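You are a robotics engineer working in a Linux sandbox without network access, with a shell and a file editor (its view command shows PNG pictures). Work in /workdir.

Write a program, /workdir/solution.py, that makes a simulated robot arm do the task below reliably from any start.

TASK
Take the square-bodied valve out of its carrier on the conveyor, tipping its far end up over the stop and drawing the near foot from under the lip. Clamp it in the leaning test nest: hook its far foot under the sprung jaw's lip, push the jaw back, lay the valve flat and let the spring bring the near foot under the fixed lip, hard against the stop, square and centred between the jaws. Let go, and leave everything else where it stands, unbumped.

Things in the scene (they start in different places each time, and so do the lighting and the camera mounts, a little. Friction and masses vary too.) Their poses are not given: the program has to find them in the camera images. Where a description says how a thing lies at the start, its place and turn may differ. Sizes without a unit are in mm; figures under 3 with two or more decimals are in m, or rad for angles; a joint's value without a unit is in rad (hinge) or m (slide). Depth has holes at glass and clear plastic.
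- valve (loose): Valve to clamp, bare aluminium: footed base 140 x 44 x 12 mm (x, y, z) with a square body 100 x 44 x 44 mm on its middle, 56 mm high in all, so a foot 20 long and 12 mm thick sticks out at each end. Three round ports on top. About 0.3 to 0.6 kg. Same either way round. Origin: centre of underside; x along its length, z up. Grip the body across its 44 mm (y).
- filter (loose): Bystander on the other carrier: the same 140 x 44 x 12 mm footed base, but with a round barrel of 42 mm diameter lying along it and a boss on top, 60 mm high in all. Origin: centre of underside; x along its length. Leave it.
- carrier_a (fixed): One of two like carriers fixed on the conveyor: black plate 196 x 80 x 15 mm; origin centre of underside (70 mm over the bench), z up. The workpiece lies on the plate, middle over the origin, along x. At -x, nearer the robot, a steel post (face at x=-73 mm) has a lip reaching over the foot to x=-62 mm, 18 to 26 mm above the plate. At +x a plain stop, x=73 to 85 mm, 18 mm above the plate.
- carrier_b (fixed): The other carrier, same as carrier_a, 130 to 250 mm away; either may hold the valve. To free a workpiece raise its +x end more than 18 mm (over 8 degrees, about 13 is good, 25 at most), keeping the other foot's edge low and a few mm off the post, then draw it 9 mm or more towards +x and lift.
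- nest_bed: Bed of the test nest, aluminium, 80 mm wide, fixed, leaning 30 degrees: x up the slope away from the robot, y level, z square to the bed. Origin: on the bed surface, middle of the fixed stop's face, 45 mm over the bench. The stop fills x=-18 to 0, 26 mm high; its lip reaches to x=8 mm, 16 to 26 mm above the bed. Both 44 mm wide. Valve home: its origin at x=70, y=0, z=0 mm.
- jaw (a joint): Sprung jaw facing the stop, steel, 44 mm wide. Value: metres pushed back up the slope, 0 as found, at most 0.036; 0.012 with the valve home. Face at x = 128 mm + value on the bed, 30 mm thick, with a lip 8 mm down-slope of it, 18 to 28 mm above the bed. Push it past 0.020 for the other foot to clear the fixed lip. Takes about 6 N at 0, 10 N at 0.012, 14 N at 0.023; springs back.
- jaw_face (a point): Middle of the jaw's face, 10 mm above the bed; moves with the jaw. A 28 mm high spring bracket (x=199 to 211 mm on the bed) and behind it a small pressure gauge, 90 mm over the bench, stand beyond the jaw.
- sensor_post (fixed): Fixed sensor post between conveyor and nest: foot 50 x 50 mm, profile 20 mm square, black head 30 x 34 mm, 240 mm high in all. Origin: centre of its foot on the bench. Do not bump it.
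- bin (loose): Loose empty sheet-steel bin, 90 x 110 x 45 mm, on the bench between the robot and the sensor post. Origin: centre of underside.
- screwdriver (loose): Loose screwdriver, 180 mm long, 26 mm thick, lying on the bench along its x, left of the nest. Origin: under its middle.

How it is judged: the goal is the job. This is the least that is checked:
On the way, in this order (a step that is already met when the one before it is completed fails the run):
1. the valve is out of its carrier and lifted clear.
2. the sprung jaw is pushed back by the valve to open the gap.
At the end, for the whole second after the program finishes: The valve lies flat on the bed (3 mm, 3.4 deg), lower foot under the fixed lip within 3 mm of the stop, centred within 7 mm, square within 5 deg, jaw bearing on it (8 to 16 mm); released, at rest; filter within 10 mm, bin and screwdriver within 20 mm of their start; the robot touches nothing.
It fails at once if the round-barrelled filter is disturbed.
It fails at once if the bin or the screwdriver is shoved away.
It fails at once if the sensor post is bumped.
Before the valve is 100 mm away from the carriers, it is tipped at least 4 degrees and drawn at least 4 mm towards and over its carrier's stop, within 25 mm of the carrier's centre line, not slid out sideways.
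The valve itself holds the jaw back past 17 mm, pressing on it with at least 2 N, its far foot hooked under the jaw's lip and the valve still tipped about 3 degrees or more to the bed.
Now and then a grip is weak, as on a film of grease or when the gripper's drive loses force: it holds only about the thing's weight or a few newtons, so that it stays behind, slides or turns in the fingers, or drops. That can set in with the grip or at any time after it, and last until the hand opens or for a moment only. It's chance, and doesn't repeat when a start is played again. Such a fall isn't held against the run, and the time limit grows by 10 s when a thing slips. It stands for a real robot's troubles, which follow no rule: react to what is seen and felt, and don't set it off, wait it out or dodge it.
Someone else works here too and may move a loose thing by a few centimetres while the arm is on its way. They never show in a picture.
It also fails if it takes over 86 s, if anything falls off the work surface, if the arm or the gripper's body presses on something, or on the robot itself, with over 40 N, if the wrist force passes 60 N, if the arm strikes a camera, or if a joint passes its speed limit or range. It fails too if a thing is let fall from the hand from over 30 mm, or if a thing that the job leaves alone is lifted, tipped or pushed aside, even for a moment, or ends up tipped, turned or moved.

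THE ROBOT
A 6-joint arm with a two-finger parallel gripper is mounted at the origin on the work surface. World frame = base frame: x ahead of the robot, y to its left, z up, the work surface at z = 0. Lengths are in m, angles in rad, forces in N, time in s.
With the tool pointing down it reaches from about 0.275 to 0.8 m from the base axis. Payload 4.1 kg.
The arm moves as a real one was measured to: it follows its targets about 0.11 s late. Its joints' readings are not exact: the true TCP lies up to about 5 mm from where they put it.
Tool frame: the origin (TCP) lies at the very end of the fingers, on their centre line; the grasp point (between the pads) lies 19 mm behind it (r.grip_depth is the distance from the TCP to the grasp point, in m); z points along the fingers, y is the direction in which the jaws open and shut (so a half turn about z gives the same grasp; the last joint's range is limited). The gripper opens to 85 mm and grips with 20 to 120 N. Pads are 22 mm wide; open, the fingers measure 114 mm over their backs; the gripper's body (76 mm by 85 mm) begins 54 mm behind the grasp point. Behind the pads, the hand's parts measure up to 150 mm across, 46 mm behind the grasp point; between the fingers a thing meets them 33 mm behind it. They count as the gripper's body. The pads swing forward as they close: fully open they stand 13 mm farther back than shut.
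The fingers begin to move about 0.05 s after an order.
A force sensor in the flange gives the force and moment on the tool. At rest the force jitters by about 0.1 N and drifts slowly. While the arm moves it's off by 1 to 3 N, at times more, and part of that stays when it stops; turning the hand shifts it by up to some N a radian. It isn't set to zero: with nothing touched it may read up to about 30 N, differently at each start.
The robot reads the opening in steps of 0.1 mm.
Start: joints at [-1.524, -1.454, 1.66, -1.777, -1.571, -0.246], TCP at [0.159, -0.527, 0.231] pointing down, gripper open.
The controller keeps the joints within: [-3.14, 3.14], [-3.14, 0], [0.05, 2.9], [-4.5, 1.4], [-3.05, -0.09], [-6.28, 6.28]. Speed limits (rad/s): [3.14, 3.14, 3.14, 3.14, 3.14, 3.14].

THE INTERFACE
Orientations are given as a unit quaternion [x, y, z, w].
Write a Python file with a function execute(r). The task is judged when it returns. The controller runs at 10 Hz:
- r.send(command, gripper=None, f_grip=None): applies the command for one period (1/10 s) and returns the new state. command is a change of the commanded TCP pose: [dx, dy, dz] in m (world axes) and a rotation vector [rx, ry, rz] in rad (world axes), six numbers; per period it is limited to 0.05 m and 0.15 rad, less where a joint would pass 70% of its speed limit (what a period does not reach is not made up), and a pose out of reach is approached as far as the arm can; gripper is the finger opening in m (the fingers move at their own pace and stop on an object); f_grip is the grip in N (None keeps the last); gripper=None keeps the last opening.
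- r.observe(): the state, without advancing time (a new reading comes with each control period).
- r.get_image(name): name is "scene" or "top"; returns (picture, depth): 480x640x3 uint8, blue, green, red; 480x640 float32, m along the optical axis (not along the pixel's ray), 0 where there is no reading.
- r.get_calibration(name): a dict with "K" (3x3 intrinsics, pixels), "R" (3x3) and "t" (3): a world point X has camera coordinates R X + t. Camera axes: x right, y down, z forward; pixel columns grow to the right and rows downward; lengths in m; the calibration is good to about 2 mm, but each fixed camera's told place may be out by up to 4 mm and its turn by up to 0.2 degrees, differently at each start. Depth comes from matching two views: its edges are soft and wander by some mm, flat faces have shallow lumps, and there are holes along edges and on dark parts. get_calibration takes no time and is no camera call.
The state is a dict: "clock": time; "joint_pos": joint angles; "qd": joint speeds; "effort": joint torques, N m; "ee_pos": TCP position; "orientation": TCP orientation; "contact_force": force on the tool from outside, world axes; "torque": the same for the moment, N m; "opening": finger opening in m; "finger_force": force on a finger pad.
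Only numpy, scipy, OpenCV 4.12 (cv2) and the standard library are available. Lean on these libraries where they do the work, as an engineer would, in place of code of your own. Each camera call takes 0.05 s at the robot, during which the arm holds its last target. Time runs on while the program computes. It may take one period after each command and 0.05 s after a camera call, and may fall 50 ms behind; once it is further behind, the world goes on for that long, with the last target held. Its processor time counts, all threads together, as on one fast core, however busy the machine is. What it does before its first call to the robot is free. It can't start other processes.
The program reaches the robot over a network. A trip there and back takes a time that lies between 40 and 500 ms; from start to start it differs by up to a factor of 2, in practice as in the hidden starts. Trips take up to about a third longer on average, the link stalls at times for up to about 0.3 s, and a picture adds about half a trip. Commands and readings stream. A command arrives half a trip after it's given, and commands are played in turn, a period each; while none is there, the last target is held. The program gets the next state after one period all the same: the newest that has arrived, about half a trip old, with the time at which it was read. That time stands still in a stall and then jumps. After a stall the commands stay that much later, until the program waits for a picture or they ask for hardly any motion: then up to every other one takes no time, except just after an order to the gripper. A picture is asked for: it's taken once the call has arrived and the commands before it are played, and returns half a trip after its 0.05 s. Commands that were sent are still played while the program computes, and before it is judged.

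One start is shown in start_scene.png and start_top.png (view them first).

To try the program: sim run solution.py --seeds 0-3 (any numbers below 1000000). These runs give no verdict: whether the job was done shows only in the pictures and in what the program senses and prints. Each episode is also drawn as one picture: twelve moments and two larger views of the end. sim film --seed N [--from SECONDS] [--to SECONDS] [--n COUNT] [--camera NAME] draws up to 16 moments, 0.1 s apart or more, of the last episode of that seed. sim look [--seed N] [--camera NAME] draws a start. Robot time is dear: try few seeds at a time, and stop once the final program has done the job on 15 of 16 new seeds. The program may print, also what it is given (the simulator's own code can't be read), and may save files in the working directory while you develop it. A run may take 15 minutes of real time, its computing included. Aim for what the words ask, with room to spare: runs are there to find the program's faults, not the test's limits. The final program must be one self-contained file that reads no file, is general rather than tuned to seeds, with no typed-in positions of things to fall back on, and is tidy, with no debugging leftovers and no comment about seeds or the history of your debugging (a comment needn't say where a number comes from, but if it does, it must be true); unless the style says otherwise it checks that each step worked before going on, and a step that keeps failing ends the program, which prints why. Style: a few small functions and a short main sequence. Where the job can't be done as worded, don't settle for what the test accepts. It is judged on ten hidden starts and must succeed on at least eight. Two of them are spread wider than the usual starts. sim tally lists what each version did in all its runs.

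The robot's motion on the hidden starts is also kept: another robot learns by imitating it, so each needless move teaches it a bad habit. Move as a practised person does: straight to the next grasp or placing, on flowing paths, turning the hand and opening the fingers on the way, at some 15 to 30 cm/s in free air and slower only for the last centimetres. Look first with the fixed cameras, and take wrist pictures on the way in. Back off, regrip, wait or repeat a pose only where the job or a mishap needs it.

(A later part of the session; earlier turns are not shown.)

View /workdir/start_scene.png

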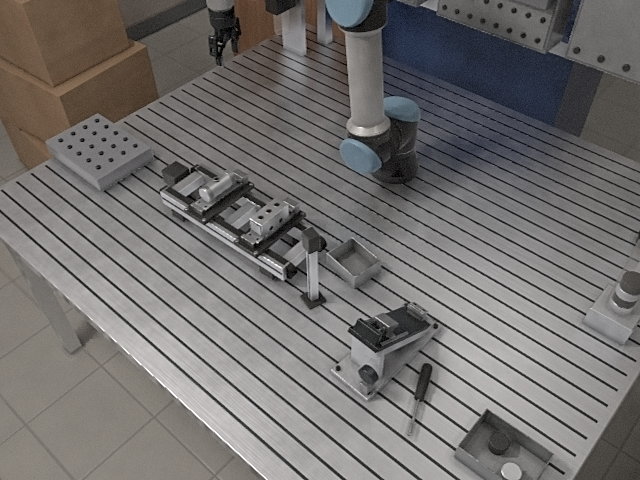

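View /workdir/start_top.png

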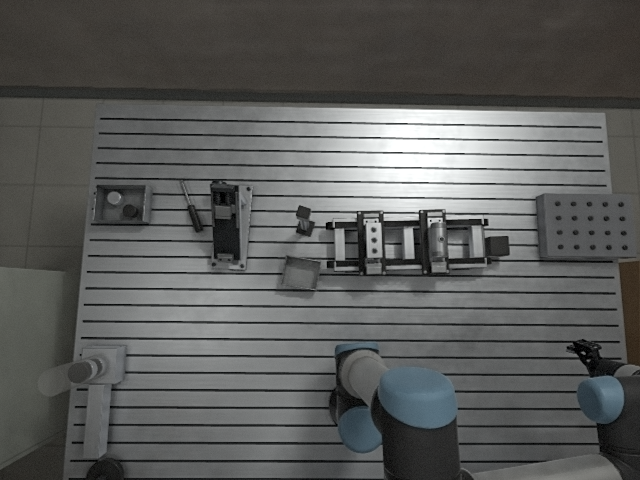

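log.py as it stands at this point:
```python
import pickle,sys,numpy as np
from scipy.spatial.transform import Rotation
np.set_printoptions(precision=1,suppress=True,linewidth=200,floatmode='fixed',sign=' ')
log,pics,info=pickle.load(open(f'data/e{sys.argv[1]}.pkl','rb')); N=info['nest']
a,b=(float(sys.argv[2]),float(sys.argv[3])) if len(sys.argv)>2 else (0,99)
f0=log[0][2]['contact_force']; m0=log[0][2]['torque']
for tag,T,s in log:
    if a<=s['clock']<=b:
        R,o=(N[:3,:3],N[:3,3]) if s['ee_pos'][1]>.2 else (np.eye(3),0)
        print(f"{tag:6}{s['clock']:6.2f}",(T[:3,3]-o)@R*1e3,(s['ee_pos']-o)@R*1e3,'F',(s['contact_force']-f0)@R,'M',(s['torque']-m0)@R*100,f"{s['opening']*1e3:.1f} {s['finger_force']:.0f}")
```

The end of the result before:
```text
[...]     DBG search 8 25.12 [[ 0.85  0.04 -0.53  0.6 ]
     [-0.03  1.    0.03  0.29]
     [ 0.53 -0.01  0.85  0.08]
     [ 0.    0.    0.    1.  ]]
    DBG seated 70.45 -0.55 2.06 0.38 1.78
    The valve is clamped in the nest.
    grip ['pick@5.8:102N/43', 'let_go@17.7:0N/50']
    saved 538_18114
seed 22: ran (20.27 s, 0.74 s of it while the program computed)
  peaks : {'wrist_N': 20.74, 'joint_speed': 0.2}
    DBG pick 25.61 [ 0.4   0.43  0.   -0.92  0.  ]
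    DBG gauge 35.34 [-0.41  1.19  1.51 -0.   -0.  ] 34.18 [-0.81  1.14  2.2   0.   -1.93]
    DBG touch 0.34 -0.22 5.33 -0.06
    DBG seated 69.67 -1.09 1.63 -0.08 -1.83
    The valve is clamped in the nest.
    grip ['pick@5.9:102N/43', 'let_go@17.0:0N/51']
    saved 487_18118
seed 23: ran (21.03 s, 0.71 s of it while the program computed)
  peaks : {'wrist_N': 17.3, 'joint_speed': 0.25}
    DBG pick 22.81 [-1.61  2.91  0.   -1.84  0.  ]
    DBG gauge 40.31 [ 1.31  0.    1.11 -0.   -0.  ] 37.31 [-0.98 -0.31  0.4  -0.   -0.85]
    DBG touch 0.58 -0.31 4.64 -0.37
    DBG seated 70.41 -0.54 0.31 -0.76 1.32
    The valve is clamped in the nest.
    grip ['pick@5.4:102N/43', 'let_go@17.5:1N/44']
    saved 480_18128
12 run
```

```bash
cd /workdir; python3 log.py 423_18079 14.4 18| cut -c1-125; echo; python3 log.py 422_18097 14.3 18.3| cut -c1-125; echo; python3 log.py 341_18139 13.5 16.2| cut -c1-125;  echo; python3 log.py 341_18139 26 28.7| cut -c1-125; sim film --seed 13 --from 15.3 --to 17.7 --n 6
```

```text
touch  14.43 [51.6 -0.4 32.6] [51.1 -0.4 33.7] F [-2.8 -4.4 -0.6] M [-25.0 116.6 -15.5] 43.2 90
touch  14.51 [51.6 -0.4 32.5] [51.1 -0.4 33.5] F [-2.9 -3.7 -0.7] M [-21.2 113.7 -15.0] 43.2 90
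touch  14.62 [51.6 -0.4 32.4] [51.1 -0.4 33.1] F [-2.8 -3.8 -1.5] M [-16.1 110.6 -15.3] 43.2 90
touch  14.72 [51.6 -0.4 32.0] [51.1 -0.4 32.8] F [-2.8 -3.8 -1.1] M [-15.3 109.7 -13.3] 43.2 90
touch  14.78 [51.6 -0.4 31.7] [51.1 -0.4 32.7] F [-2.6 -4.1 -1.5] M [-15.7 110.8 -13.3] 43.2 90
touch  14.86 [51.6 -0.4 31.5] [51.1 -0.4 32.6] F [-3.2 -3.9 -1.0] M [-14.8 114.6 -13.5] 43.2 90
touch  15.02 [51.6 -0.4 31.4] [51.1 -0.4 32.3] F [-2.8 -4.0 -0.9] M [-15.8 114.7 -14.6] 43.2 90
touch  15.12 [51.6 -0.4 31.2] [51.1 -0.4 32.0] F [-3.0 -3.9 -1.0] M [-13.3 108.4 -14.2] 43.2 90
touch  15.19 [51.6 -0.4 30.9] [51.1 -0.4 31.8] F [-3.4 -3.5 -1.0] M [-13.8 107.9 -16.4] 43.2 90
touch  15.32 [51.6 -0.4 30.6] [51.1 -0.4 31.5] F [-2.9 -3.5 -1.1] M [-13.5 106.4 -16.0] 43.2 90
touch  15.38 [51.6 -0.4 30.3] [51.1 -0.4 31.4] F [-2.9 -3.5 -0.8] M [-14.9 111.2 -16.3] 43.2 90
touch  15.53 [51.6 -0.4 30.3] [51.1 -0.4 31.1] F [-2.9 -3.2 -1.1] M [-12.9 106.8 -16.3] 43.2 90
touch  15.60 [51.6 -0.4 30.0] [51.1 -0.4 30.9] F [-2.9 -3.3 -1.2] M [-13.1 108.1 -15.5] 43.2 90
touch  15.72 [51.6 -0.4 29.8] [51.1 -0.4 30.6] F [-2.6 -3.4 -1.1] M [-12.7 108.2 -14.6] 43.2 90
touch  15.81 [51.6 -0.4 29.5] [51.1 -0.4 30.4] F [-3.0 -3.6 -1.0] M [-13.4 108.4 -14.8] 43.2 90
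touch  15.91 [51.6 -0.4 29.2] [51.1 -0.4 30.2] F [-2.5 -3.1 -1.4] M [-14.0 103.3 -15.2] 43.2 90
touch  16.01 [51.6 -0.4 29.0] [51.1 -0.4 30.0] F [-3.0 -3.4 -1.3] M [-15.2 105.6 -14.6] 43.2 90
touch  16.12 [51.6 -0.4 28.9] [51.1 -0.4 29.7] F [-2.5 -3.3 -1.3] M [-13.1 103.7 -14.3] 43.2 90
touch  16.22 [51.6 -0.4 28.6] [51.1 -0.4 29.5] F [-3.5 -3.8  1.3] M [-24.1 138.5 -13.0] 43.2 90
clamp  16.33 [51.6 -0.4 30.7] [51.1 -0.4 29.4] F [-4.0 -4.9  6.0] M [-52.1 200.0  -3.0] 43.2 90
clamp  16.41 [52.5 -0.4 30.8] [51.2 -0.4 29.2] F [-3.4 -5.0  6.0] M [-51.9 184.4  -3.4] 43.2 90
clamp  16.52 [54.7 -0.4 30.9] [51.4 -0.4 29.1] F [-2.6 -4.8  6.5] M [-54.6 172.4  -3.0] 43.2 90
clamp  16.62 [58.4 -0.4 31.1] [51.5 -0.3 29.0] F [-2.0 -4.7  4.4] M [-42.7 138.6  -5.7] 43.2 90
clamp  16.72 [62.8 -0.4 31.1] [51.2 -0.4 29.7] F [-1.2 -3.4 -4.0] M [-12.9  66.2 -12.9] 43.2 89
clamp  16.83 [67.3 -0.4 30.8] [51.9 -0.5 30.4] F [-1.8 -3.2 -4.2] M [-13.8  66.1 -14.7] 43.2 89
clamp  16.89 [71.8 -0.4 30.4] [52.8 -0.5 30.6] F [-1.3 -3.4 -4.3] M [-13.0  64.4 -16.6] 43.2 89
clamp  17.02 [76.3 -0.4 30.0] [56.5 -0.4 30.8] F [-1.6 -3.2 -4.7] M [-14.2  64.0 -14.1] 43.2 89
clamp  17.11 [80.8 -0.4 29.5] [59.9 -0.5 30.8] F [-2.1 -3.4 -4.4] M [-11.8  65.0 -14.8] 43.2 89
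clamp  17.22 [85.2 -0.4 29.1] [64.4 -0.4 30.6] F [-3.0 -3.0 -2.8] M [-15.2 101.0 -16.3] 43.2 89
clamp  17.32 [89.0 -0.4 28.8] [68.1 -0.4 30.1] F [ -3.9  -4.1 -11.8] M [ 31.0 167.2 -13.6] 42.9 114
clamp  17.39 [91.4 -0.4 28.5] [71.6 -0.4 29.9] F [-9.1 -5.7  6.5] M [-36.0 353.6   2.9] 42.9 110
clamp  17.51 [92.4 -0.4 28.4] [76.9 -0.4 29.4] F [-3.9 -2.2 -3.7] M [ 85.5 244.9 -63.1] 42.9 117

touch  14.30 [53.0 -4.2 37.3] [52.6 -4.2 38.3] F [-1.3  0.6 -2.7] M [ -8.3  61.4 -11.3] 43.1 102
touch  14.40 [53.0 -4.2 37.3] [52.6 -4.2 38.3] F [-2.0  0.4 -1.8] M [-13.5  79.0 -10.8] 43.1 102
touch  14.47 [53.0 -4.2 37.2] [52.6 -4.2 38.1] F [-3.0 -0.0  1.8] M [-29.7 125.4  -9.6] 43.1 102
clamp  14.60 [53.0 -4.2 39.3] [52.5 -4.2 37.8] F [-6.9 -1.7 10.3] M [-78.0 246.4  -6.5] 43.1 103
clamp  14.69 [53.9 -4.2 39.4] [52.4 -4.2 37.7] F [-8.3 -2.9 15.0] M [-106.5  310.3   -2.0] 43.1 103
clamp  14.82 [56.1 -4.2 39.6] [52.4 -4.2 37.6] F [-9.0 -3.3 16.3] M [-118.6  334.6   -2.9] 43.1 103
clamp  14.91 [59.7 -4.2 39.7] [52.4 -4.1 37.6] F [-9.3 -3.4 16.8] M [-122.7  342.9   -2.1] 43.1 104
clamp  15.00 [64.2 -4.2 39.7] [52.4 -4.1 37.8] F [-6.3 -2.4  9.2] M [-85.1 228.5  -3.7] 43.1 104
clamp  15.09 [68.7 -4.2 39.5] [52.7 -4.2 38.7] F [-0.6  0.1 -3.2] M [ -3.3  55.5 -11.6] 43.1 102
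clamp  15.22 [73.2 -4.2 39.0] [53.8 -4.3 39.2] F [-1.5  0.5 -2.8] M [ -3.9  56.5 -10.3] 43.1 102
clamp  15.28 [77.7 -4.2 38.6] [55.1 -4.2 39.3] F [-1.3  0.5 -3.1] M [ -3.6  56.9 -10.7] 43.1 102
clamp  15.42 [82.2 -4.2 38.2] [59.5 -4.2 39.5] F [-1.5  0.1 -2.9] M [ -4.4  55.9 -10.7] 43.1 102
clamp  15.47 [86.6 -4.2 37.8] [62.0 -4.2 39.5] F [-1.5  0.2 -3.1] M [-4.1 54.9 -9.8] 43.1 102
clamp  15.61 [90.3 -4.2 37.4] [67.7 -4.2 39.2] F [-8.4  0.1  0.5] M [-27.6 250.8 -14.6] 43.1 102
clamp  15.72 [92.7 -4.2 37.2] [71.8 -4.2 38.7] F [-9.9 -0.9  0.9] M [-35.5 285.5 -15.0] 43.1 102
clamp  15.82 [93.6 -4.2 37.1] [76.1 -4.2 38.2] F [-11.3   0.5   2.0] M [-40.7 331.1 -16.3] 43.1 102
clamp  15.92 [93.6 -4.2 37.1] [80.3 -4.2 37.7] F [-12.4  -0.9   1.2] M [-49.8 375.6 -16.8] 43.1 102
clamp  16.01 [93.7 -4.2 36.9] [84.1 -4.2 37.3] F [-13.6  -0.4   1.9] M [-54.3 412.3 -17.7] 43.1 102
clamp  16.07 [94.0 -4.2 36.3] [86.2 -4.2 37.0] F [-14.4  -1.2   2.6] M [-57.7 431.0 -18.9] 43.1 102
clamp  16.07 [94.0 -4.2 35.1] [86.2 -4.2 37.0] F [-14.4  -1.2   2.6] M [-57.7 431.0 -18.9] 43.1 102
clamp  16.32 [93.8 -4.2 33.4] [91.0 -4.2 36.5] F [-15.8  -1.9   2.7] M [-63.9 477.5 -18.7] 43.1 102
clamp  16.43 [93.2 -4.2 31.4] [91.2 -4.2 36.4] F [-15.8  -2.1   2.5] M [-65.1 480.8 -19.0] 43.1 102
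clamp  16.51 [92.4 -4.2 29.2] [91.2 -4.2 36.4] F [-15.8  -2.3   2.7] M [-63.4 481.1 -20.0] 43.1 102
clamp  16.59 [91.7 -4.2 27.1] [91.3 -4.1 36.3] F [-15.5  -1.3   2.4] M [-53.8 481.2 -18.9] 43.1 102
clamp  16.68 [90.9 -4.2 25.0] [91.4 -4.2 35.9] F [-15.6  -1.3   1.9] M [-50.9 489.1 -21.0] 43.1 102
clamp  16.82 [89.5 -4.2 23.4] [91.6 -4.2 34.5] F [-15.9  -1.4   2.4] M [-51.7 493.0 -21.9] 43.1 102
clamp  16.90 [87.4 -4.2 22.3] [91.4 -4.2 33.2] F [-14.9  -2.6   2.7] M [-53.4 499.7 -25.6] 43.1 102
clamp  16.99 [84.7 -4.2 21.8] [91.0 -4.2 31.4] F [-15.5  -1.6   2.3] M [-57.0 499.7 -28.2] 43.1 102
clamp  17.09 [81.7 -4.2 21.4] [90.4 -4.2 29.3] F [-14.7  -1.2   1.0] M [-55.6 482.9 -29.2] 43.1 102
clamp  17.19 [78.8 -4.2 21.0] [89.7 -4.2 27.1] F [-14.7  -1.1   1.0] M [-52.6 484.0 -31.9] 43.1 102
clamp  17.32 [76.6 -4.2 20.7] [88.6 -4.2 24.5] F [-15.4  -0.9   0.2] M [-52.0 481.2 -34.8] 43.1 102
clamp  17.38 [75.3 -4.2 20.6] [87.8 -4.2 23.3] F [-13.9  -0.7   0.3] M [-48.8 476.8 -37.3] 43.1 102
clamp  17.50 [75.0 -4.2 20.5] [85.8 -4.2 21.7] F [-13.4  -0.9   0.4] M [-45.5 458.8 -37.4] 43.1 102
let_go 17.62 [75.0 -4.2 20.5] [83.1 -4.2 21.0] F [-13.0  -1.0   0.6] M [-47.3 427.7 -37.9] 43.1 102
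let_go 17.68 [75.0 -4.2 20.5] [82.5 -4.2 21.0] F [  5.7   1.6 -11.8] M [ 41.2  12.6 -23.5] 42.9 103
let_go 17.78 [75.0 -4.2 20.5] [81.8 -4.3 21.5] F [17.8  0.7 -5.4] M [  -1.0 -330.7  -35.7] 42.9 103
let_go 17.92 [75.0 -4.2 20.5] [81.2 -4.4 22.2] F [33.6  1.5 -6.9] M [  18.1 -763.4  -29.9] 42.9 103
let_go 18.01 [75.0 -4.2 20.5] [81.0 -4.5 22.5] F [39.9  1.5 -7.4] M [  26.9 -932.6  -29.6] 42.9 103
let_go 18.11 [75.0 -4.2 20.5] [80.6 -4.5 22.6] F [ 9.7 -0.5  2.2] M [-13.9 -17.4 -12.9] 44.4 0
let_go 18.20 [75.0 -4.2 20.5] [75.3 -4.3 20.6] F [ 0.9  0.3 -0.2] M [ -3.4  82.8 -12.2] 57.3 0
let_go 18.28 [75.0 -4.2 24.4] [75.0 -4.2 20.5] F [ 1.3  0.2 -0.1] M [ -2.1  76.9 -12.0] 69.3 0

touch  13.59 [48.4 -1.9 31.8] [47.7 -1.9 32.5] F [-6.1 -0.2 -0.6] M [ -0.2 142.9  12.1] 43.3 81
touch  13.68 [48.4 -1.9 31.4] [47.7 -1.9 32.2] F [-6.2 -0.3 -0.6] M [   0.2  142.8   12.8] 43.3 81
touch  13.76 [48.4 -1.9 31.0] [47.6 -1.9 31.9] F [-6.2 -0.1 -0.8] M [   0.8  140.6   12.5] 43.3 81
touch  13.88 [48.4 -1.9 30.8] [47.6 -1.9 31.7] F [-6.5 -0.1 -0.6] M [ -1.0 152.9  12.2] 43.3 81
touch  13.97 [48.4 -1.9 30.6] [47.7 -1.9 31.5] F [-6.3  0.0 -0.6] M [   0.7  140.0   12.0] 43.3 81
touch  14.08 [48.4 -1.9 30.4] [47.7 -1.9 31.1] F [-6.3  0.1 -1.0] M [   1.2  138.3   12.1] 43.3 81
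touch  14.18 [48.4 -1.9 30.0] [47.6 -1.9 30.8] F [-6.8 -0.4  2.8] M [-13.6 184.6  15.0] 43.3 81
clamp  14.29 [48.4 -1.9 32.0] [47.8 -1.9 30.7] F [-5.8 -1.1  4.5] M [-30.2 190.6  19.5] 43.3 81
clamp  14.37 [49.2 -1.9 32.1] [47.9 -1.9 30.6] F [-5.3 -1.3  5.5] M [-35.0 179.7  21.2] 43.3 81
clamp  14.48 [51.5 -1.9 32.2] [48.1 -1.9 30.4] F [-4.2 -1.7  6.6] M [-41.5 166.7  26.2] 43.3 81
clamp  14.59 [55.1 -1.9 32.4] [48.0 -1.9 30.6] F [-4.1 -0.1 -4.7] M [-0.3 74.8  9.5] 43.3 81
clamp  14.68 [59.6 -1.9 32.3] [48.0 -2.0 31.4] F [-4.5  0.1 -3.9] M [-0.7 80.7 10.2] 43.3 81
clamp  14.79 [64.1 -1.9 32.0] [49.3 -2.0 31.8] F [-4.5 -0.2 -4.0] M [-1.0 80.7 11.5] 43.3 81
clamp  14.79 [68.6 -1.9 31.6] [49.3 -2.0 31.8] F [-4.5 -0.2 -4.0] M [-1.0 80.7 11.5] 43.3 81
clamp  14.98 [73.0 -1.9 31.1] [55.1 -2.0 32.0] F [-3.9  0.4 -5.1] M [-1.8 81.5 10.3] 43.3 81
clamp  15.09 [77.5 -1.9 30.7] [59.8 -2.0 32.0] F [-3.9 -0.7 -4.8] M [-1.2 80.1 10.0] 43.3 81
clamp  15.18 [82.0 -1.9 30.2] [63.2 -2.0 31.7] F [-12.2   0.3  -3.3] M [ -4.0 288.5  17.2] 42.9 103
clamp  15.28 [85.8 -1.9 29.9] [67.7 -1.9 31.1] F [-14.1   0.9   3.9] M [  17.1  406.9   23.2] 42.9 110
clamp  15.30 [88.2 -1.9 29.6] [68.3 -1.9 31.0] F [ -4.2 -10.5  -0.0] M [-67.7 139.7 -22.1] 42.9 128
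clamp  15.30 [89.2 -1.9 29.5] [68.3 -1.9 31.0] F [ -4.2 -10.5  -0.0] M [-67.7 139.7 -22.1] 42.9 128
clamp  15.59 [89.3 -1.9 29.5] [79.4 -1.6 30.0] F [-30.4  -4.1  26.0] M [-104.8  870.6   12.7] 42.9 116
clamp  15.68 [79.4 -1.6 30.0] [81.7 -1.6 29.8] F [-29.9  -3.4  24.9] M [-108.1  884.4   12.2] 42.9 116
let_go 15.77 [79.4 -1.6 30.0] [82.7 -1.6 29.7] F [-34.3  -5.3  31.0] M [-136.3  992.5   17.3] 42.9 117
let_go 15.84 [79.4 -1.6 30.0] [83.9 -1.5 29.5] F [-33.7  -4.6  27.8] M [-137.8 1004.6   18.4] 42.9 116
let_go 15.98 [79.4 -1.6 30.0] [84.1 -1.5 29.6] F [-9.3 -1.4  4.6] M [-30.0 286.9  16.2] 42.8 114
let_go 16.08 [79.4 -1.6 30.0] [80.5 -1.5 29.9] F [-1.3  0.5  0.2] M [-5.4 57.2 10.9] 50.0 0
let_go 16.18 [79.4 -1.6 30.0] [79.6 -1.6 30.1] F [-1.1  0.4  0.7] M [-2.0 57.1  9.7] 64.6 0

touch  26.06 [47.5 -3.6 36.4] [46.9 -3.8 37.2] F [-4.1  0.1 -4.2] M [-1.8 79.5  9.6] 43.1 102
touch  26.18 [47.5 -3.6 36.2] [46.9 -3.8 36.9] F [-4.0  0.4 -4.1] M [-0.6 80.2 10.6] 43.1 99
touch  26.26 [47.5 -3.6 35.9] [46.9 -3.7 36.7] F [-3.8  0.2 -4.1] M [-2.4 79.4 11.2] 43.1 99
touch  26.33 [47.5 -3.6 35.7] [46.9 -3.8 36.5] F [-4.3 -0.0 -3.9] M [-1.2 78.4  9.8] 43.1 99
touch  26.46 [47.5 -3.6 35.5] [46.9 -3.8 36.1] F [-4.3 -0.4 -4.2] M [-0.3 79.3 11.4] 43.1 99
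touch  26.55 [47.5 -3.6 35.1] [46.9 -3.8 35.9] F [-3.9  0.1 -3.8] M [-0.9 79.2 10.3] 43.1 99
touch  26.66 [47.5 -3.6 34.9] [46.9 -3.8 35.7] F [-4.3 -0.1 -2.6] M [-5.9 91.4 12.1] 43.1 99
touch  26.74 [47.5 -3.6 34.6] [46.9 -3.7 35.5] F [-4.8 -0.7 -0.8] M [-14.9 122.5  14.0] 43.1 99
touch  26.88 [47.5 -3.6 34.5] [46.8 -3.7 35.2] F [-6.2 -0.5  0.3] M [-18.0 159.7  12.8] 43.1 99
clamp  26.98 [47.5 -3.6 36.4] [46.7 -3.7 34.9] F [-7.5 -0.8  0.9] M [-19.9 177.8  13.6] 43.1 99
clamp  27.02 [48.4 -3.6 36.4] [46.7 -3.7 34.8] F [-7.2 -1.1  1.0] M [-23.6 185.8  12.9] 43.1 99
clamp  27.18 [50.6 -3.6 36.6] [46.7 -3.7 34.5] F [-7.2 -0.6  1.0] M [-15.4 176.8  12.5] 43.1 99
clamp  27.27 [54.2 -3.6 36.7] [46.8 -3.7 34.8] F [-3.8 -0.0 -4.6] M [-1.9 76.2 11.0] 43.1 99
clamp  27.38 [58.7 -3.6 36.7] [47.2 -3.8 35.9] F [-3.9  0.6 -4.3] M [-2.8 80.3  9.6] 43.1 99
clamp  27.45 [63.2 -3.6 36.4] [48.0 -3.8 36.1] F [-3.8  0.2 -4.5] M [-2.2 83.8  8.5] 43.1 99
clamp  27.57 [67.7 -3.6 35.9] [50.6 -3.8 36.3] F [-3.8 -0.1 -5.5] M [-3.1 83.1 10.0] 43.1 99
clamp  27.67 [72.2 -3.6 35.5] [54.2 -3.8 36.4] F [-4.5  0.0 -4.9] M [-2.9 82.8 10.5] 43.1 99
clamp  27.77 [76.6 -3.6 35.0] [58.9 -3.8 36.3] F [-4.1  0.2 -4.5] M [-2.0 84.7 11.2] 43.1 99
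clamp  27.87 [81.1 -3.6 34.5] [62.8 -3.7 36.0] F [-5.5 -0.0 -3.9] M [  7.6  97.2  11.0] 43.1 99
clamp  27.98 [84.9 -3.6 34.2] [67.1 -3.7 35.4] F [-14.4   6.9  10.0] M [  8.9 545.3 -69.1] 42.9 117
clamp  28.07 [87.3 -3.6 33.9] [71.2 -3.7 34.9] F [-34.0  -6.1  15.2] M [-47.7 700.3  18.6] 42.9 132
clamp  28.18 [71.2 -3.7 34.9] [75.9 -3.7 34.6] F [-3.5  4.5 -1.7] M [ 148.8  345.1   19.4] 42.9 122
let_go 28.27 [71.2 -3.7 34.9] [80.0 -3.6 34.2] F [-19.5  -1.1   2.3] M [-66.9 421.6   3.9] 42.9 119
let_go 28.37 [71.2 -3.7 34.9] [83.2 -3.5 33.9] F [-9.3 -0.8  5.8] M [-61.4 266.1  55.5] 42.9 122
let_go 28.48 [71.2 -3.7 34.9] [80.7 -3.7 34.1] F [-6.1 -2.8  5.0] M [-92.4 243.1 -11.9] 42.8 113
let_go 28.57 [71.2 -3.7 34.9] [73.4 -3.7 34.7] F [-1.3 -0.1  0.1] M [-2.1 63.4  8.9] 50.0 0
let_go 28.68 [71.2 -3.7 34.9] [71.5 -3.7 34.9] F [-1.1 -0.4 -0.3] M [-1.6 55.9 11.6] 65.7 0
picture: /workdir/pics/part_2_13.png
```

```bash
cd /workdir; python3 log.py 423_18079 5 14.4| cut -c1-125 | awk '{n++} n<22 || n>45 || n%4==0'; echo;  python3 log.py 341_18139 9 13.6| cut -c1-125 | awk 'NR%2'; echo; python3 log.py 478_18102 7.8 9.2; python3 log.py 453_17798 13.4 14.8
```

View /workdir/pics/part_2_13.png

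```text
pick    5.07 [ 504.5 -250.0   99.0] [ 504.4 -249.9   99.6] F [ 1.1 -2.9 -0.1] M [-10.6   4.8 -21.5] 74.4 0
pick    5.18 [ 504.5 -250.0   99.0] [ 504.5 -250.0   99.0] F [ 1.8 -2.6  0.8] M [ -8.8   5.7 -21.0] 58.5 0
pick    5.28 [ 504.5 -250.0   99.0] [ 504.5 -250.3   99.2] F [-4.4  7.7 31.6] M [161.2 157.0 -21.9] 43.6 35
pick    5.36 [ 504.5 -250.0   99.0] [ 504.7 -250.3   99.5] F [ 1.1 -3.0  6.3] M [-25.7  25.8 -21.9] 43.1 102
carry   5.47 [ 504.5 -250.0   99.4] [ 504.7 -250.2   99.5] F [ 0.8 -2.9  6.1] M [-29.0  23.3 -21.7] 43.1 102
carry   5.57 [ 504.4 -250.0  100.3] [ 504.7 -250.3   99.5] F [ 1.3 -3.5  5.3] M [-42.7  14.9 -20.7] 43.1 102
carry   5.69 [ 504.3 -249.9  101.7] [ 504.7 -250.3   99.4] F [ 1.1 -3.4  5.1] M [-43.1  17.0 -19.6] 43.1 102
carry   5.79 [ 504.2 -249.9  103.6] [ 504.6 -250.3   99.5] F [ 1.9 -3.9  3.6] M [-56.8   4.2 -19.8] 43.1 102
carry   5.85 [ 504.1 -249.9  105.4] [ 504.6 -250.3   99.5] F [ 2.7 -4.2  1.8] M [-68.8 -13.8 -20.2] 43.1 102
carry   5.97 [ 503.9 -249.9  107.2] [ 504.3 -249.9   99.7] F [ 1.7 -2.5 -2.2] M [-18.8   8.9 -20.7] 43.1 93
carry   6.05 [ 504.0 -249.9  109.0] [ 504.2 -249.8  100.5] F [ 2.0 -2.8 -3.2] M [ -8.5   9.6 -22.7] 43.2 90
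carry   6.18 [ 504.3 -249.9  110.6] [ 504.1 -249.8  102.6] F [ 2.1 -2.0 -3.9] M [ -7.0  16.8 -23.1] 43.2 90
carry   6.28 [ 504.9 -250.0  112.2] [ 503.9 -249.8  104.4] F [ 1.9 -2.3 -3.6] M [ -6.6  21.4 -23.2] 43.2 90
carry   6.38 [ 505.7 -250.0  113.7] [ 503.8 -249.8  106.2] F [ 1.8 -3.2 -4.2] M [ -5.5  25.9 -20.6] 43.2 90
carry   6.47 [ 506.9 -250.1  115.1] [ 503.8 -249.8  107.7] F [ 1.6 -2.9 -4.3] M [ -5.5  30.3 -21.8] 43.2 90
carry   6.53 [ 509.2 -250.3  116.2] [ 503.9 -249.8  108.9] F [ 2.4 -3.1 -4.6] M [ -5.6  33.6 -19.6] 43.2 90
carry   6.66 [ 512.7 -250.5  117.2] [ 504.4 -249.8  110.9] F [ 1.1 -3.2 -5.2] M [ -3.7  40.6 -20.1] 43.2 90
carry   6.74 [ 516.2 -250.8  120.9] [ 505.0 -249.9  112.2] F [ 0.1 -2.9 -4.9] M [ -2.5  43.5 -22.2] 43.2 90
carry   6.78 [ 518.8 -251.0  128.4] [ 505.3 -249.9  112.8] F [ 0.8 -3.1 -4.8] M [ -3.6  47.0 -21.7] 43.2 90
carry   6.99 [ 520.3 -251.1  140.2] [ 508.6 -250.1  115.5] F [ 0.6 -3.3 -4.4] M [ -0.5  62.1 -20.0] 43.2 90
carry   7.08 [ 521.0 -251.1  157.7] [ 511.1 -250.3  116.4] F [ 1.3 -2.9 -4.8] M [ -1.0  51.4 -21.0] 43.2 90
carry   7.38 [ 513.8 -228.2  210.4] [ 518.4 -250.7  129.5] F [ 0.7 -3.7 -4.5] M [  0.4  62.8 -20.5] 43.2 90
carry   7.77 [ 479.2 -125.1  213.6] [ 518.4 -241.9  196.6] F [ 2.2 -4.5 -2.8] M [-20.0  50.6 -22.9] 43.2 90
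carry   8.18 [443.6 -19.0 213.6] [ 486.8 -147.1  213.4] F [ 1.5 -2.2 -5.1] M [ -1.6  62.2 -20.9] 43.2 90
carry   8.57 [ 415.2   88.4  213.6] [452.0 -43.1 213.4] F [ 0.9 -2.6 -5.0] M [ -3.5  62.4 -20.1] 43.2 90
carry   8.99 [ 414.2  199.1  205.3] [ 418.8   67.9  213.4] F [-0.9 -5.0 -4.5] M [ -8.7  64.0 -17.5] 43.2 90
carry   9.39 [ 414.9  307.2  176.4] [ 414.4  178.1  208.6] F [-0.3 -4.0 -4.2] M [-11.8  57.1 -18.2] 43.2 90
carry   9.58 [ 47.6 -19.1 106.3] [  44.5 -143.0  149.7] F [-1.8 -3.0 -2.8] M [-10.8  60.8 -16.3] 43.2 90
carry   9.67 [46.1 -5.5 95.6] [  45.2 -120.9  142.3] F [-1.4 -3.3 -4.4] M [ -9.2  64.6 -16.4] 43.2 90
carry   9.78 [43.3 -0.1 83.9] [ 46.1 -92.2 132.7] F [-0.4 -3.2 -3.3] M [-11.1  63.4 -14.6] 43.2 90
carry   9.87 [40.1 -0.0 73.5] [ 46.8 -67.9 124.6] F [-1.0 -4.2 -3.5] M [-11.7  62.9 -15.7] 43.2 90
carry   9.98 [38.1 -0.0 66.8] [ 47.5 -38.3 114.0] F [-1.1 -3.4 -3.4] M [ -5.6  61.6 -14.9] 43.2 90
carry  10.08 [37.2 -0.0 64.0] [ 47.0 -18.4 104.2] F [-0.9 -3.5 -3.2] M [  2.4  61.6 -18.4] 43.2 90
carry  10.18 [37.2 -0.0 63.9] [45.1 -6.1 93.4] F [-1.2 -2.2 -4.8] M [  1.6  59.3 -18.8] 43.2 90
gauge_ 11.51 [37.2 -0.0 63.9] [36.7 -0.1 63.6] F [-1.2 -3.6 -3.9] M [-12.1  62.8 -14.0] 43.2 90
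touch  11.62 [37.7 -0.0 62.8] [36.7 -0.1 63.6] F [-1.4 -3.5 -3.8] M [-11.5  63.3 -14.6] 43.2 90
touch  11.72 [39.1 -0.1 60.2] [36.7 -0.1 63.6] F [-0.8 -3.4 -3.7] M [-12.4  62.7 -13.4] 43.2 90
touch  11.82 [41.4 -0.1 55.9] [36.7 -0.1 63.6] F [-1.3 -4.0 -3.9] M [-12.4  63.4 -14.8] 43.2 90
touch  11.93 [44.2 -0.2 50.6] [36.7 -0.1 63.5] F [-1.4 -3.9 -4.0] M [-12.4  65.2 -12.3] 43.2 90
touch  12.03 [47.1 -0.3 45.3] [37.2 -0.1 62.7] F [-1.5 -3.6 -3.9] M [-10.5  65.4 -15.4] 43.2 90
touch  12.13 [49.4 -0.3 40.9] [38.6 -0.1 60.2] F [-1.6 -3.5 -3.8] M [-12.6  67.6 -15.2] 43.2 90
touch  12.22 [51.0 -0.4 38.1] [40.5 -0.1 56.6] F [-1.3 -3.1 -3.3] M [-11.8  67.7 -16.1] 43.2 90
touch  12.31 [51.6 -0.4 36.9] [42.6 -0.2 52.6] F [-1.6 -2.9 -2.5] M [-14.0  65.1 -15.4] 43.2 90
touch  12.43 [51.6 -0.4 36.8] [46.1 -0.3 46.1] F [-1.8 -2.7 -3.5] M [-13.7  62.1 -17.0] 43.2 90
touch  12.53 [51.6 -0.4 36.8] [48.2 -0.4 42.0] F [-0.8 -3.7 -4.1] M [-12.6  59.3 -14.3] 43.2 90
touch  12.62 [51.6 -0.4 36.8] [50.0 -0.5 38.8] F [-1.2 -3.8 -4.2] M [-11.9  59.2 -12.9] 43.2 90
touch  12.68 [51.6 -0.4 36.8] [50.5 -0.5 37.6] F [-1.5 -4.1 -4.0] M [-10.6  60.5 -14.1] 43.2 90
touch  12.82 [51.6 -0.4 36.8] [51.1 -0.5 36.7] F [-1.8 -3.7 -3.6] M [-10.8  64.1 -14.9] 43.2 90
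touch  12.93 [51.6 -0.4 36.3] [51.1 -0.5 36.6] F [-1.5 -3.5 -3.3] M [-12.3  64.6 -14.6] 43.2 90
touch  13.02 [51.6 -0.4 35.8] [51.1 -0.5 36.6] F [-1.5 -3.7 -3.2] M [-12.7  64.5 -14.6] 43.2 90
touch  13.12 [51.6 -0.4 35.4] [51.1 -0.4 36.6] F [-1.6 -3.6 -3.5] M [-12.0  65.0 -14.3] 43.2 90
touch  13.23 [51.6 -0.4 35.4] [51.2 -0.5 36.5] F [-1.5 -4.0 -3.4] M [-12.8  63.8 -14.6] 43.2 90
touch  13.32 [51.6 -0.4 35.4] [51.2 -0.5 36.3] F [-1.7 -3.7 -3.2] M [-12.8  63.3 -13.7] 43.2 90
touch  13.43 [51.6 -0.4 35.1] [51.1 -0.5 35.8] F [-1.4 -3.9 -3.7] M [-13.4  64.1 -14.5] 43.2 90
touch  13.51 [51.6 -0.4 34.6] [51.2 -0.5 35.4] F [-1.4 -4.0 -3.4] M [-12.2  63.9 -14.9] 43.2 90
touch  13.51 [51.6 -0.4 34.3] [51.2 -0.5 35.4] F [-1.4 -4.0 -3.4] M [-12.2  63.9 -14.9] 43.2 90
touch  13.72 [51.6 -0.4 34.3] [51.1 -0.5 35.2] F [-1.2 -3.2 -3.4] M [-12.5  65.4 -14.7] 43.2 90
touch  13.83 [51.6 -0.4 34.0] [51.1 -0.5 35.0] F [-1.1 -3.8 -3.5] M [-12.1  63.4 -15.5] 43.2 90
touch  13.88 [51.6 -0.4 33.8] [51.2 -0.5 34.9] F [-1.6 -3.4 -3.2] M [-12.1  65.0 -14.5] 43.2 90
touch  14.02 [51.6 -0.4 33.8] [51.2 -0.5 34.6] F [-1.3 -3.5 -3.3] M [-11.1  65.4 -14.1] 43.2 90
touch  14.12 [51.6 -0.4 33.5] [51.2 -0.5 34.2] F [-1.4 -4.0 -2.9] M [-11.1  63.6 -14.2] 43.2 90
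touch  14.22 [51.6 -0.4 33.1] [51.1 -0.4 34.0] F [-2.4 -3.8 -1.5] M [-20.4  94.2 -14.1] 43.2 90
touch  14.32 [51.6 -0.4 32.8] [51.1 -0.4 33.8] F [-3.3 -3.9 -0.6] M [-25.6 114.6 -13.7] 43.2 90

carry   9.09 [ 55.7 -46.1 115.0] [  69.4 -144.5  141.5] F [-5.0 -1.5 -5.0] M [  3.6  73.4   7.3] 43.2 81
carry   9.29 [47.8 -7.5 97.3] [ 62.3 -91.0 127.1] F [-5.0 -0.2 -3.9] M [  1.0  76.1   9.0] 43.2 81
carry   9.48 [40.6 -0.0 75.1] [ 54.7 -41.1 112.6] F [-3.0  0.5 -4.9] M [  4.0  76.7   8.9] 43.2 81
carry   9.67 [37.3 -0.0 64.2] [47.2 -8.7 95.9] F [-3.2  1.6 -4.2] M [ 17.9  78.8   3.6] 43.2 81
gauge_ 10.88 [37.2 -0.0 63.9] [36.6 -0.1 63.6] F [-4.1 -0.1 -4.7] M [-2.2 78.3  9.8] 43.2 81
touch  11.07 [38.7 -0.3 60.0] [36.6 -0.1 63.6] F [-3.8 -0.2 -4.5] M [-3.5 79.4 10.4] 43.2 81
touch  11.29 [42.8 -0.9 50.0] [37.0 -0.2 62.7] F [-3.9  0.2 -3.9] M [-1.3 84.3 10.5] 43.2 81
touch  11.48 [46.8 -1.6 39.9] [39.1 -0.5 57.4] F [-4.5  0.1 -3.8] M [-3.3 83.0 10.5] 43.2 81
touch  11.67 [48.4 -1.9 36.0] [42.8 -1.1 48.3] F [-3.8  0.0 -4.6] M [-0.6 79.2 11.0] 43.2 81
touch  11.88 [48.4 -1.9 36.0] [46.4 -1.8 39.1] F [-4.1 -0.8 -4.1] M [-0.6 77.7 10.1] 43.2 81
touch  12.09 [48.4 -1.9 36.0] [47.7 -2.0 35.9] F [-3.9  0.2 -3.8] M [-1.8 77.1  9.8] 43.2 81
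touch  12.28 [48.4 -1.9 35.0] [47.8 -2.0 35.8] F [-3.8  0.1 -3.9] M [-1.9 80.2 10.6] 43.2 81
touch  12.44 [48.4 -1.9 34.6] [47.8 -2.0 35.7] F [-3.5 -0.0 -3.8] M [-2.1 78.0  9.7] 43.2 81
touch  12.66 [48.4 -1.9 34.1] [47.7 -2.0 34.9] F [-5.8 -0.7 -0.9] M [-13.5 136.0  12.6] 43.2 81
touch  12.85 [48.4 -1.9 33.4] [47.6 -2.0 34.4] F [-6.6 -0.6  0.2] M [-18.2 161.5  13.8] 43.2 81
touch  13.07 [48.4 -1.9 33.2] [47.6 -1.9 33.9] F [-6.2  0.2 -0.6] M [ -8.1 151.6  12.8] 43.2 81
touch  13.29 [48.4 -1.9 32.3] [47.6 -1.9 33.2] F [-6.1 -0.5  0.3] M [ -4.1 156.9  11.8] 43.3 81
touch  13.47 [48.4 -1.9 31.9] [47.6 -1.9 32.9] F [-5.9 -0.1 -0.6] M [ -3.7 146.4  13.4] 43.3 81

carry   7.87 [ 606.3 -116.2  198.5] [ 605.9 -122.5  123.2] F [-0.9 -1.8 -5.7] M [ 17.6  51.6  23.0] 43.1 102
carry   7.93 [ 597.3 -102.8  210.4] [ 607.4 -122.6  128.7] F [-1.4 -0.8 -4.8] M [ 17.3  57.3  23.1] 43.1 102
carry   8.07 [583.5 -82.3 213.6] [ 609.4 -122.7  145.9] F [-0.9 -2.1 -4.8] M [ 19.4  54.7  24.2] 43.1 102
carry   8.17 [567.9 -59.0 213.6] [ 610.1 -122.6  164.6] F [-0.2 -2.5 -5.8] M [ 15.1  51.6  23.8] 43.1 102
carry   8.28 [552.3 -35.8 213.6] [ 608.3 -119.4  186.5] F [-0.4 -2.7 -3.2] M [  2.9  40.0  20.3] 43.1 102
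carry   8.36 [536.7 -12.5 213.6] [ 603.5 -112.0  200.2] F [-1.2 -3.2 -4.4] M [  8.0  45.2  23.4] 43.1 102
carry   8.45 [ 521.1   10.7  213.6] [594.4 -98.3 209.3] F [-2.5 -3.0 -3.7] M [  8.7  33.0  22.2] 43.7 33
carry   8.57 [ 505.7   34.0  213.6] [578.2 -74.1 212.9] F [-0.8 -2.9 -4.3] M [ 15.6  51.3  24.5] 43.1 102
carry   8.66 [ 494.1   58.5  213.6] [564.1 -53.0 213.3] F [-2.2 -2.2 -3.8] M [ 18.3  53.8  23.9] 43.1 102
carry   8.77 [ 487.3   84.4  213.6] [547.2 -27.8 213.4] F [-1.7 -1.5 -3.6] M [ 17.4  58.3  26.3] 43.1 102
carry   8.86 [ 485.3  111.8  213.6] [532.9  -6.5 213.4] F [-0.9 -1.4 -3.3] M [ 15.7  57.4  25.9] 43.1 102
carry   8.97 [ 485.1  139.7  212.7] [ 514.9   20.6  213.4] F [-2.6 -2.3 -4.0] M [ 13.2  66.0  27.1] 43.1 102
carry   9.07 [ 484.1  166.9  208.9] [ 501.4   44.5  213.4] F [-1.4 -4.0 -4.2] M [ 10.7  70.1  24.7] 43.1 102
carry   9.18 [ 482.2  193.6  202.1] [ 492.0   69.5  213.4] F [-2.4 -1.9 -5.0] M [ 10.4  70.1  23.9] 43.1 102
carry  13.49 [ 568.3 -114.2  116.6] [ 563.0 -114.3  108.5] F [ 7.1 -0.0 -5.3] M [-4.8 35.4 -4.0] 43.1 102
carry  13.59 [ 571.7 -114.1  117.6] [ 563.3 -114.3  110.2] F [ 7.3  0.9 -4.4] M [-5.4 41.7 -5.2] 43.1 102
carry  13.65 [ 575.3 -113.9  121.0] [ 563.6 -114.3  111.1] F [ 6.8  1.3 -4.9] M [-4.8 44.9 -6.2] 43.1 102
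carry  13.79 [ 577.9 -113.8  128.3] [ 564.6 -114.3  113.3] F [ 6.4  1.4 -3.2] M [-6.4 46.3 -7.1] 43.6 39
carry  13.87 [ 579.5 -113.7  139.7] [ 565.5 -114.3  114.6] F [ 7.0  0.9 -1.5] M [-4.9 32.7 -6.3] 43.7 26
carry  13.97 [ 580.3 -113.7  156.9] [ 567.3 -114.2  115.9] F [ 4.9  1.1 -0.6] M [ 6.8 86.7 -1.6] 43.7 24
carry  14.04 [ 580.4 -113.4  178.3] [ 569.3 -114.1  116.7] F [ 3.9  2.2 -0.6] M [  9.2 104.0  -1.4] 43.6 29
carry  14.17 [ 576.0 -107.9  197.6] [ 573.4 -113.8  119.4] F [ 5.0  1.3 -2.7] M [ 8.4 83.1 -0.5] 43.5 32
carry  14.28 [565.9 -95.9 209.9] [ 576.6 -113.7  125.8] F [ 6.4  1.6 -3.1] M [15.7 61.5 -0.9] 43.3 32
carry  14.39 [550.3 -77.3 213.6] [ 578.8 -113.5  138.0] F [ 7.6  1.4 -3.0] M [ 21.2  54.8   0.3] 42.7 32
carry  14.47 [532.4 -55.8 213.6] [ 579.8 -113.6  149.7] F [ 7.4  1.5 -0.4] M [-2.8 42.2 -6.0] 35.2 0
carry  14.57 [514.4 -34.3 213.6] [ 580.3 -113.4  169.3] F [ 6.3  1.2  0.2] M [-13.2  34.4  -6.0] 19.2 0
let_go 14.68 [514.4 -34.3 213.6] [ 577.2 -109.3  190.6] F [ 7.3 -1.0  0.5] M [-16.9  28.7  -7.3] 1.8 0
let_go 14.75 [514.4 -34.3 213.6] [ 571.5 -102.4  202.1] F [ 7.8  0.1  0.3] M [-15.0  29.9  -8.4] 0.0 0
```

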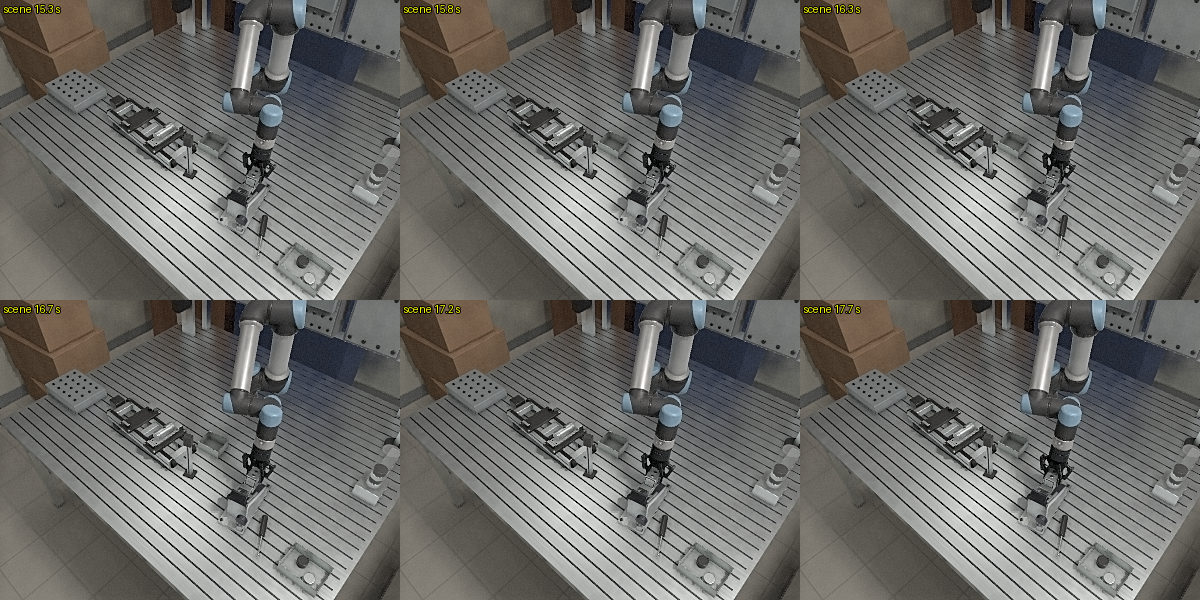

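```bash
cd /workdir; cat > ff.py <<'E'
import pickle,glob,os,numpy as np
for f in sorted(glob.glob('data/e*_*.pkl'),key=os.path.getmtime):
    log,pics,info=pickle.load(open(f,'rb')); seg=[];cur=None
    for tag,T,s in log:
        if tag in('carry','gauge_','touch_','touch','clamp'):
            if cur is None: cur=[]; seg.append(cur)
            cur.append((tag,s['finger_force']))
        else: cur=None
    print(f[6:-4],' | '.join(' '.join(f"{t[:2]}:{min(v):.1f}-{max(v):.1f}" for t in('carry','touch','clamp') if (v:=[b for a,b in c if a.startswith(t)])) for c in seg))
E
python3 ff.py; python3 log.py 478_18102 17.5 28 | cut -c1-125 | awk 'NR%2'
```

```text
482_17646 ca:101.4-102.1 to:101.8-102.2 cl:101.9-103.3
465_17646 ca:100.9-101.8 to:101.8-102.0 cl:101.6-103.4
474_17647 ca:101.3-102.3 to:101.8-102.3 cl:101.9-103.4
366_17648 ca:101.3-102.1 to:102.0-102.1 cl:102.1-103.6
387_17760 ca:101.4-101.9 to:101.6-102.2 cl:101.8-103.7
377_17760 ca:100.9-101.3 to:101.3-101.8 cl:101.3-102.7
434_17761 ca:101.5-101.8 to:101.7-101.8 cl:101.8-103.3
444_17761 ca:101.6-101.9 to:101.7-102.2 cl:102.0-103.3
468_17778 ca:101.5-101.8 to:101.6-102.0 cl:101.8-103.0
473_17780 ca:101.7-102.2 to:102.0-102.5 cl:102.1-102.9
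427_17792 ca:100.3-100.9 to:100.7-101.3 cl:100.7-102.4 | ca:101.2-102.0 to:101.4-101.9 cl:101.5-102.9
453_17798 ca:15.6-102.0 | ca:0.0-102.0 | ca:100.9-101.4 to:101.4-102.2 cl:101.5-103.3
444_17963 ca:0.0-101.9
435_17976 ca:0.0-101.8
388_17989 ca:100.7-101.3 to:0.0-101.3
377_18025 ca:56.0-101.6 to:101.6-102.2 cl:0.0-103.1 | ca:98.2-100.2 to:100.2-101.0 cl:100.0-101.2
423_18079 ca:89.8-102.3 to:89.7-90.1 cl:89.0-117.1
451_18079 ca:101.6-102.0 to:102.0-102.2 cl:102.1-103.1
412_18081 ca:101.4-101.7 to:101.6-101.9 cl:101.8-103.1
343_18095 ca:101.2-102.1 to:102.1-102.2 cl:102.1-103.3
422_18097 ca:75.0-107.2 to:101.6-102.1 cl:102.2-103.5 | ca:101.0-101.6 to:101.5-102.0 cl:101.6-103.5
460_18097 ca:101.4-101.7 to:101.6-101.9 cl:101.7-103.1
478_18102 ca:33.1-102.3 to:101.9-102.6 cl:102.2-103.7
410_18113 ca:101.3-101.8 to:101.5-101.6 cl:101.3-102.8
538_18114 ca:101.5-102.0 to:101.7-101.9 cl:101.8-103.1
487_18118 ca:101.3-101.8 to:101.6-101.7 cl:101.6-103.2
480_18128 ca:101.3-101.8 to:101.8-101.8 cl:101.6-103.0
341_18139 ca:81.1-101.4 to:81.1-81.4 cl:80.5-128.4 | ca:100.4-101.8 to:99.3-102.2 cl:99.2-131.7 | ca:100.1-101.9 to:101.7-102.5 cl:101.7-104.0
clamp  17.53 [85.9 -3.2 38.5] [64.2 -3.2 40.1] F [-4.0 -1.8 -2.8] M [ 29.8  54.3  11.0] 43.1 102
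clamp  17.74 [91.8 -3.2 37.9] [72.4 -3.2 39.2] F [-11.9  -2.1   1.7] M [   8.3  306.8    8.7] 43.1 102
clamp  17.94 [92.7 -3.2 37.8] [80.9 -3.2 38.2] F [-15.8  -2.2   2.8] M [   2.4  394.0    7.0] 43.1 102
touch  18.16 [92.3 -3.2 36.6] [88.2 -3.2 37.3] F [-17.5  -3.5   3.3] M [ -0.8 464.3   8.5] 43.1 102
touch  18.33 [91.4 -3.2 33.3] [90.1 -3.2 37.1] F [-18.3  -2.9   3.7] M [ -4.6 482.5   6.3] 43.1 102
touch  18.56 [90.5 -3.2 29.7] [90.0 -3.1 36.2] F [-18.0  -2.4   3.5] M [   8.6  487.5    7.9] 43.1 102
touch  18.76 [89.8 -3.2 27.2] [89.3 -3.1 33.3] F [-18.9  -2.6   4.0] M [   4.8  491.8    4.5] 43.1 102
touch  18.94 [89.6 -3.2 26.7] [88.4 -3.1 29.9] F [-17.5  -2.3   2.3] M [  10.2  475.5    4.2] 43.1 102
touch  19.12 [89.6 -3.2 26.7] [87.5 -3.1 27.0] F [-17.9  -2.6   0.7] M [  12.9  478.7    2.8] 43.1 102
touch  19.34 [89.6 -3.2 26.7] [87.1 -3.1 25.7] F [-17.4  -1.9   0.1] M [  17.0  480.7    4.7] 43.1 102
touch  19.55 [89.5 -3.2 26.5] [87.1 -3.1 25.6] F [-18.0  -2.3   0.2] M [  18.3  489.9    3.9] 43.1 102
touch  19.75 [89.4 -3.2 26.1] [87.1 -3.1 25.6] F [-17.6  -1.9   0.2] M [  18.4  490.7    3.9] 43.1 102
touch  19.95 [89.4 -3.2 26.1] [87.1 -3.1 25.4] F [-17.8  -2.1  -0.5] M [  19.4  487.7    3.6] 43.1 102
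touch  20.15 [89.3 -3.2 25.7] [86.9 -3.2 25.0] F [-17.8  -2.0  -0.0] M [  18.6  481.5    3.5] 43.1 102
touch  20.34 [89.2 -3.2 25.4] [86.9 -3.1 24.9] F [-17.9  -2.1   0.1] M [  20.5  484.9    2.5] 43.1 102
touch  20.57 [89.2 -3.2 25.4] [86.8 -3.1 24.7] F [-17.6  -2.0  -0.3] M [  21.0  482.8    1.6] 43.1 102
touch  20.70 [89.0 -3.2 25.0] [86.7 -3.1 24.4] F [-17.5  -1.6  -0.3] M [  21.5  483.2    2.8] 43.1 102
touch  20.93 [89.0 -3.2 24.8] [86.6 -3.1 24.2] F [-17.2  -1.9  -0.4] M [  19.7  485.3    4.0] 43.1 102
touch  21.16 [88.9 -3.2 24.6] [86.5 -3.1 23.9] F [-16.7  -2.2  -0.8] M [  23.4  485.0    5.0] 43.1 102
touch  21.34 [88.8 -3.2 24.3] [86.5 -3.1 23.7] F [-16.8  -2.3  -0.5] M [  26.5  486.3    5.8] 43.1 102
touch  21.55 [88.8 -3.2 24.1] [86.4 -3.1 23.5] F [-16.6  -2.3  -0.9] M [  25.6  486.2    5.5] 43.1 102
touch  21.74 [88.7 -3.2 23.9] [86.3 -3.1 23.2] F [-17.2  -2.2  -0.8] M [  24.2  485.5    3.9] 43.1 102
touch  21.95 [88.6 -3.2 23.6] [86.2 -3.1 23.0] F [-17.0  -2.3  -1.3] M [  25.2  487.2    5.0] 43.1 102
touch  22.11 [88.5 -3.2 23.4] [86.2 -3.1 22.8] F [-16.9  -2.4  -1.1] M [  26.0  485.6    2.7] 43.1 102
touch  22.34 [88.5 -3.2 23.1] [86.1 -3.1 22.5] F [-17.0  -1.8  -1.1] M [  25.0  485.6    2.3] 43.1 102
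touch  22.55 [88.4 -3.2 22.8] [86.0 -3.1 22.2] F [-16.8  -2.1  -0.9] M [  23.3  489.0    2.7] 43.1 102
touch  22.73 [88.3 -3.2 22.7] [86.0 -3.1 22.1] F [-16.6  -2.1  -1.1] M [  25.7  489.1    3.3] 43.1 102
touch  22.93 [88.2 -3.2 22.4] [85.9 -3.1 21.7] F [-16.9  -2.1  -0.9] M [  24.5  488.9    2.6] 43.1 102
touch  23.09 [88.2 -3.2 22.2] [85.8 -3.1 21.6] F [-16.9  -2.1  -0.9] M [  26.1  486.6    2.1] 43.1 102
touch  23.32 [88.1 -3.2 21.9] [85.7 -3.1 21.3] F [-16.9  -2.1  -1.2] M [  26.5  490.4    3.0] 43.1 102
touch  23.56 [88.0 -3.2 21.7] [85.6 -3.1 21.0] F [-16.7  -2.4  -1.4] M [  25.6  490.2    1.9] 43.1 102
touch  23.68 [88.0 -3.2 21.4] [85.6 -3.1 20.9] F [-16.5  -2.4  -1.8] M [  28.0  491.7    3.1] 43.1 102
touch  23.95 [87.9 -3.2 21.2] [85.5 -3.1 20.5] F [-17.1  -2.2  -1.6] M [  27.9  491.7    1.8] 43.1 102
touch  24.14 [87.8 -3.2 21.0] [85.4 -3.1 20.3] F [-16.5  -2.5  -1.7] M [  28.6  490.5    2.2] 43.1 102
touch  24.36 [87.8 -3.2 20.7] [85.3 -3.1 20.0] F [-16.7  -2.1  -1.5] M [  28.8  492.8    0.4] 43.1 102
touch  24.56 [87.7 -3.2 20.4] [85.3 -3.1 19.7] F [-16.5  -2.2  -1.7] M [  29.6  493.5    0.9] 43.1 102
touch  24.73 [87.6 -3.2 20.2] [85.2 -3.1 19.5] F [-16.2  -2.0  -1.6] M [  29.5  494.9    3.2] 43.1 102
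touch  24.95 [87.6 -3.2 19.9] [85.2 -3.1 19.2] F [-16.2  -2.0  -1.7] M [  31.9  496.3    1.9] 43.1 102
touch  25.13 [87.5 -3.2 19.6] [85.1 -3.1 19.0] F [-15.8  -1.9  -2.0] M [  32.7  496.5    0.2] 43.1 102
touch  25.37 [87.4 -3.2 19.4] [85.0 -3.1 18.7] F [-16.1  -1.8  -2.0] M [  29.6  497.6    0.2] 43.1 102
touch  25.57 [87.4 -3.2 19.1] [84.9 -3.1 18.4] F [-15.9  -1.8  -2.3] M [  31.6  498.9    0.3] 43.1 102
touch  25.75 [87.3 -3.2 18.9] [84.9 -3.1 18.2] F [-16.7  -1.7  -2.1] M [ 33.4 497.8  -1.5] 43.1 102
touch  25.95 [87.2 -3.2 18.6] [84.8 -3.1 17.9] F [-16.7  -1.9  -2.2] M [ 33.2 499.6  -2.5] 43.1 102
touch  26.15 [87.2 -3.2 18.3] [84.8 -3.1 17.6] F [-16.7  -2.2  -2.1] M [ 33.4 499.8  -0.8] 43.1 102
touch  26.36 [87.1 -3.2 18.0] [84.8 -3.1 17.5] F [-17.7  -2.7   3.4] M [ 22.9 557.3  -0.4] 43.1 103
clamp  26.53 [86.5 -3.2 18.9] [84.9 -3.1 17.4] F [-19.1  -3.4   9.9] M [  0.2 623.6  -1.4] 43.1 103
clamp  26.71 [82.5 -3.2 19.3] [85.0 -3.0 17.4] F [-17.7  -2.4   5.7] M [ 17.4 505.8  -2.2] 43.1 103
clamp  26.93 [76.6 -3.2 18.6] [84.8 -3.1 17.6] F [-16.4  -2.0   2.2] M [ 23.7 459.3  -0.2] 43.1 103
clamp  27.15 [73.0 -3.2 18.1] [82.2 -3.1 18.4] F [-15.3  -2.0   2.4] M [  26.6  418.1    1.9] 43.1 103
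let_go 27.34 [72.5 -3.2 18.0] [77.1 -3.1 18.1] F [-13.9  -1.6   2.3] M [  31.5  375.2    6.2] 43.1 103
let_go 27.55 [72.5 -3.2 18.0] [73.2 -3.1 17.8] F [ 1.8  0.0 -8.4] M [ 77.7  26.8   2.4] 42.9 102
let_go 27.76 [72.5 -3.2 18.0] [72.6 -3.3 18.0] F [-1.4 -1.7 -0.2] M [ 30.3  77.2  18.5] 54.9 0
let_go 27.94 [72.0 -3.2 31.9] [72.5 -3.2 18.0] F [-0.9 -1.8 -0.0] M [ 31.0  76.5  18.9] 75.0 0
```

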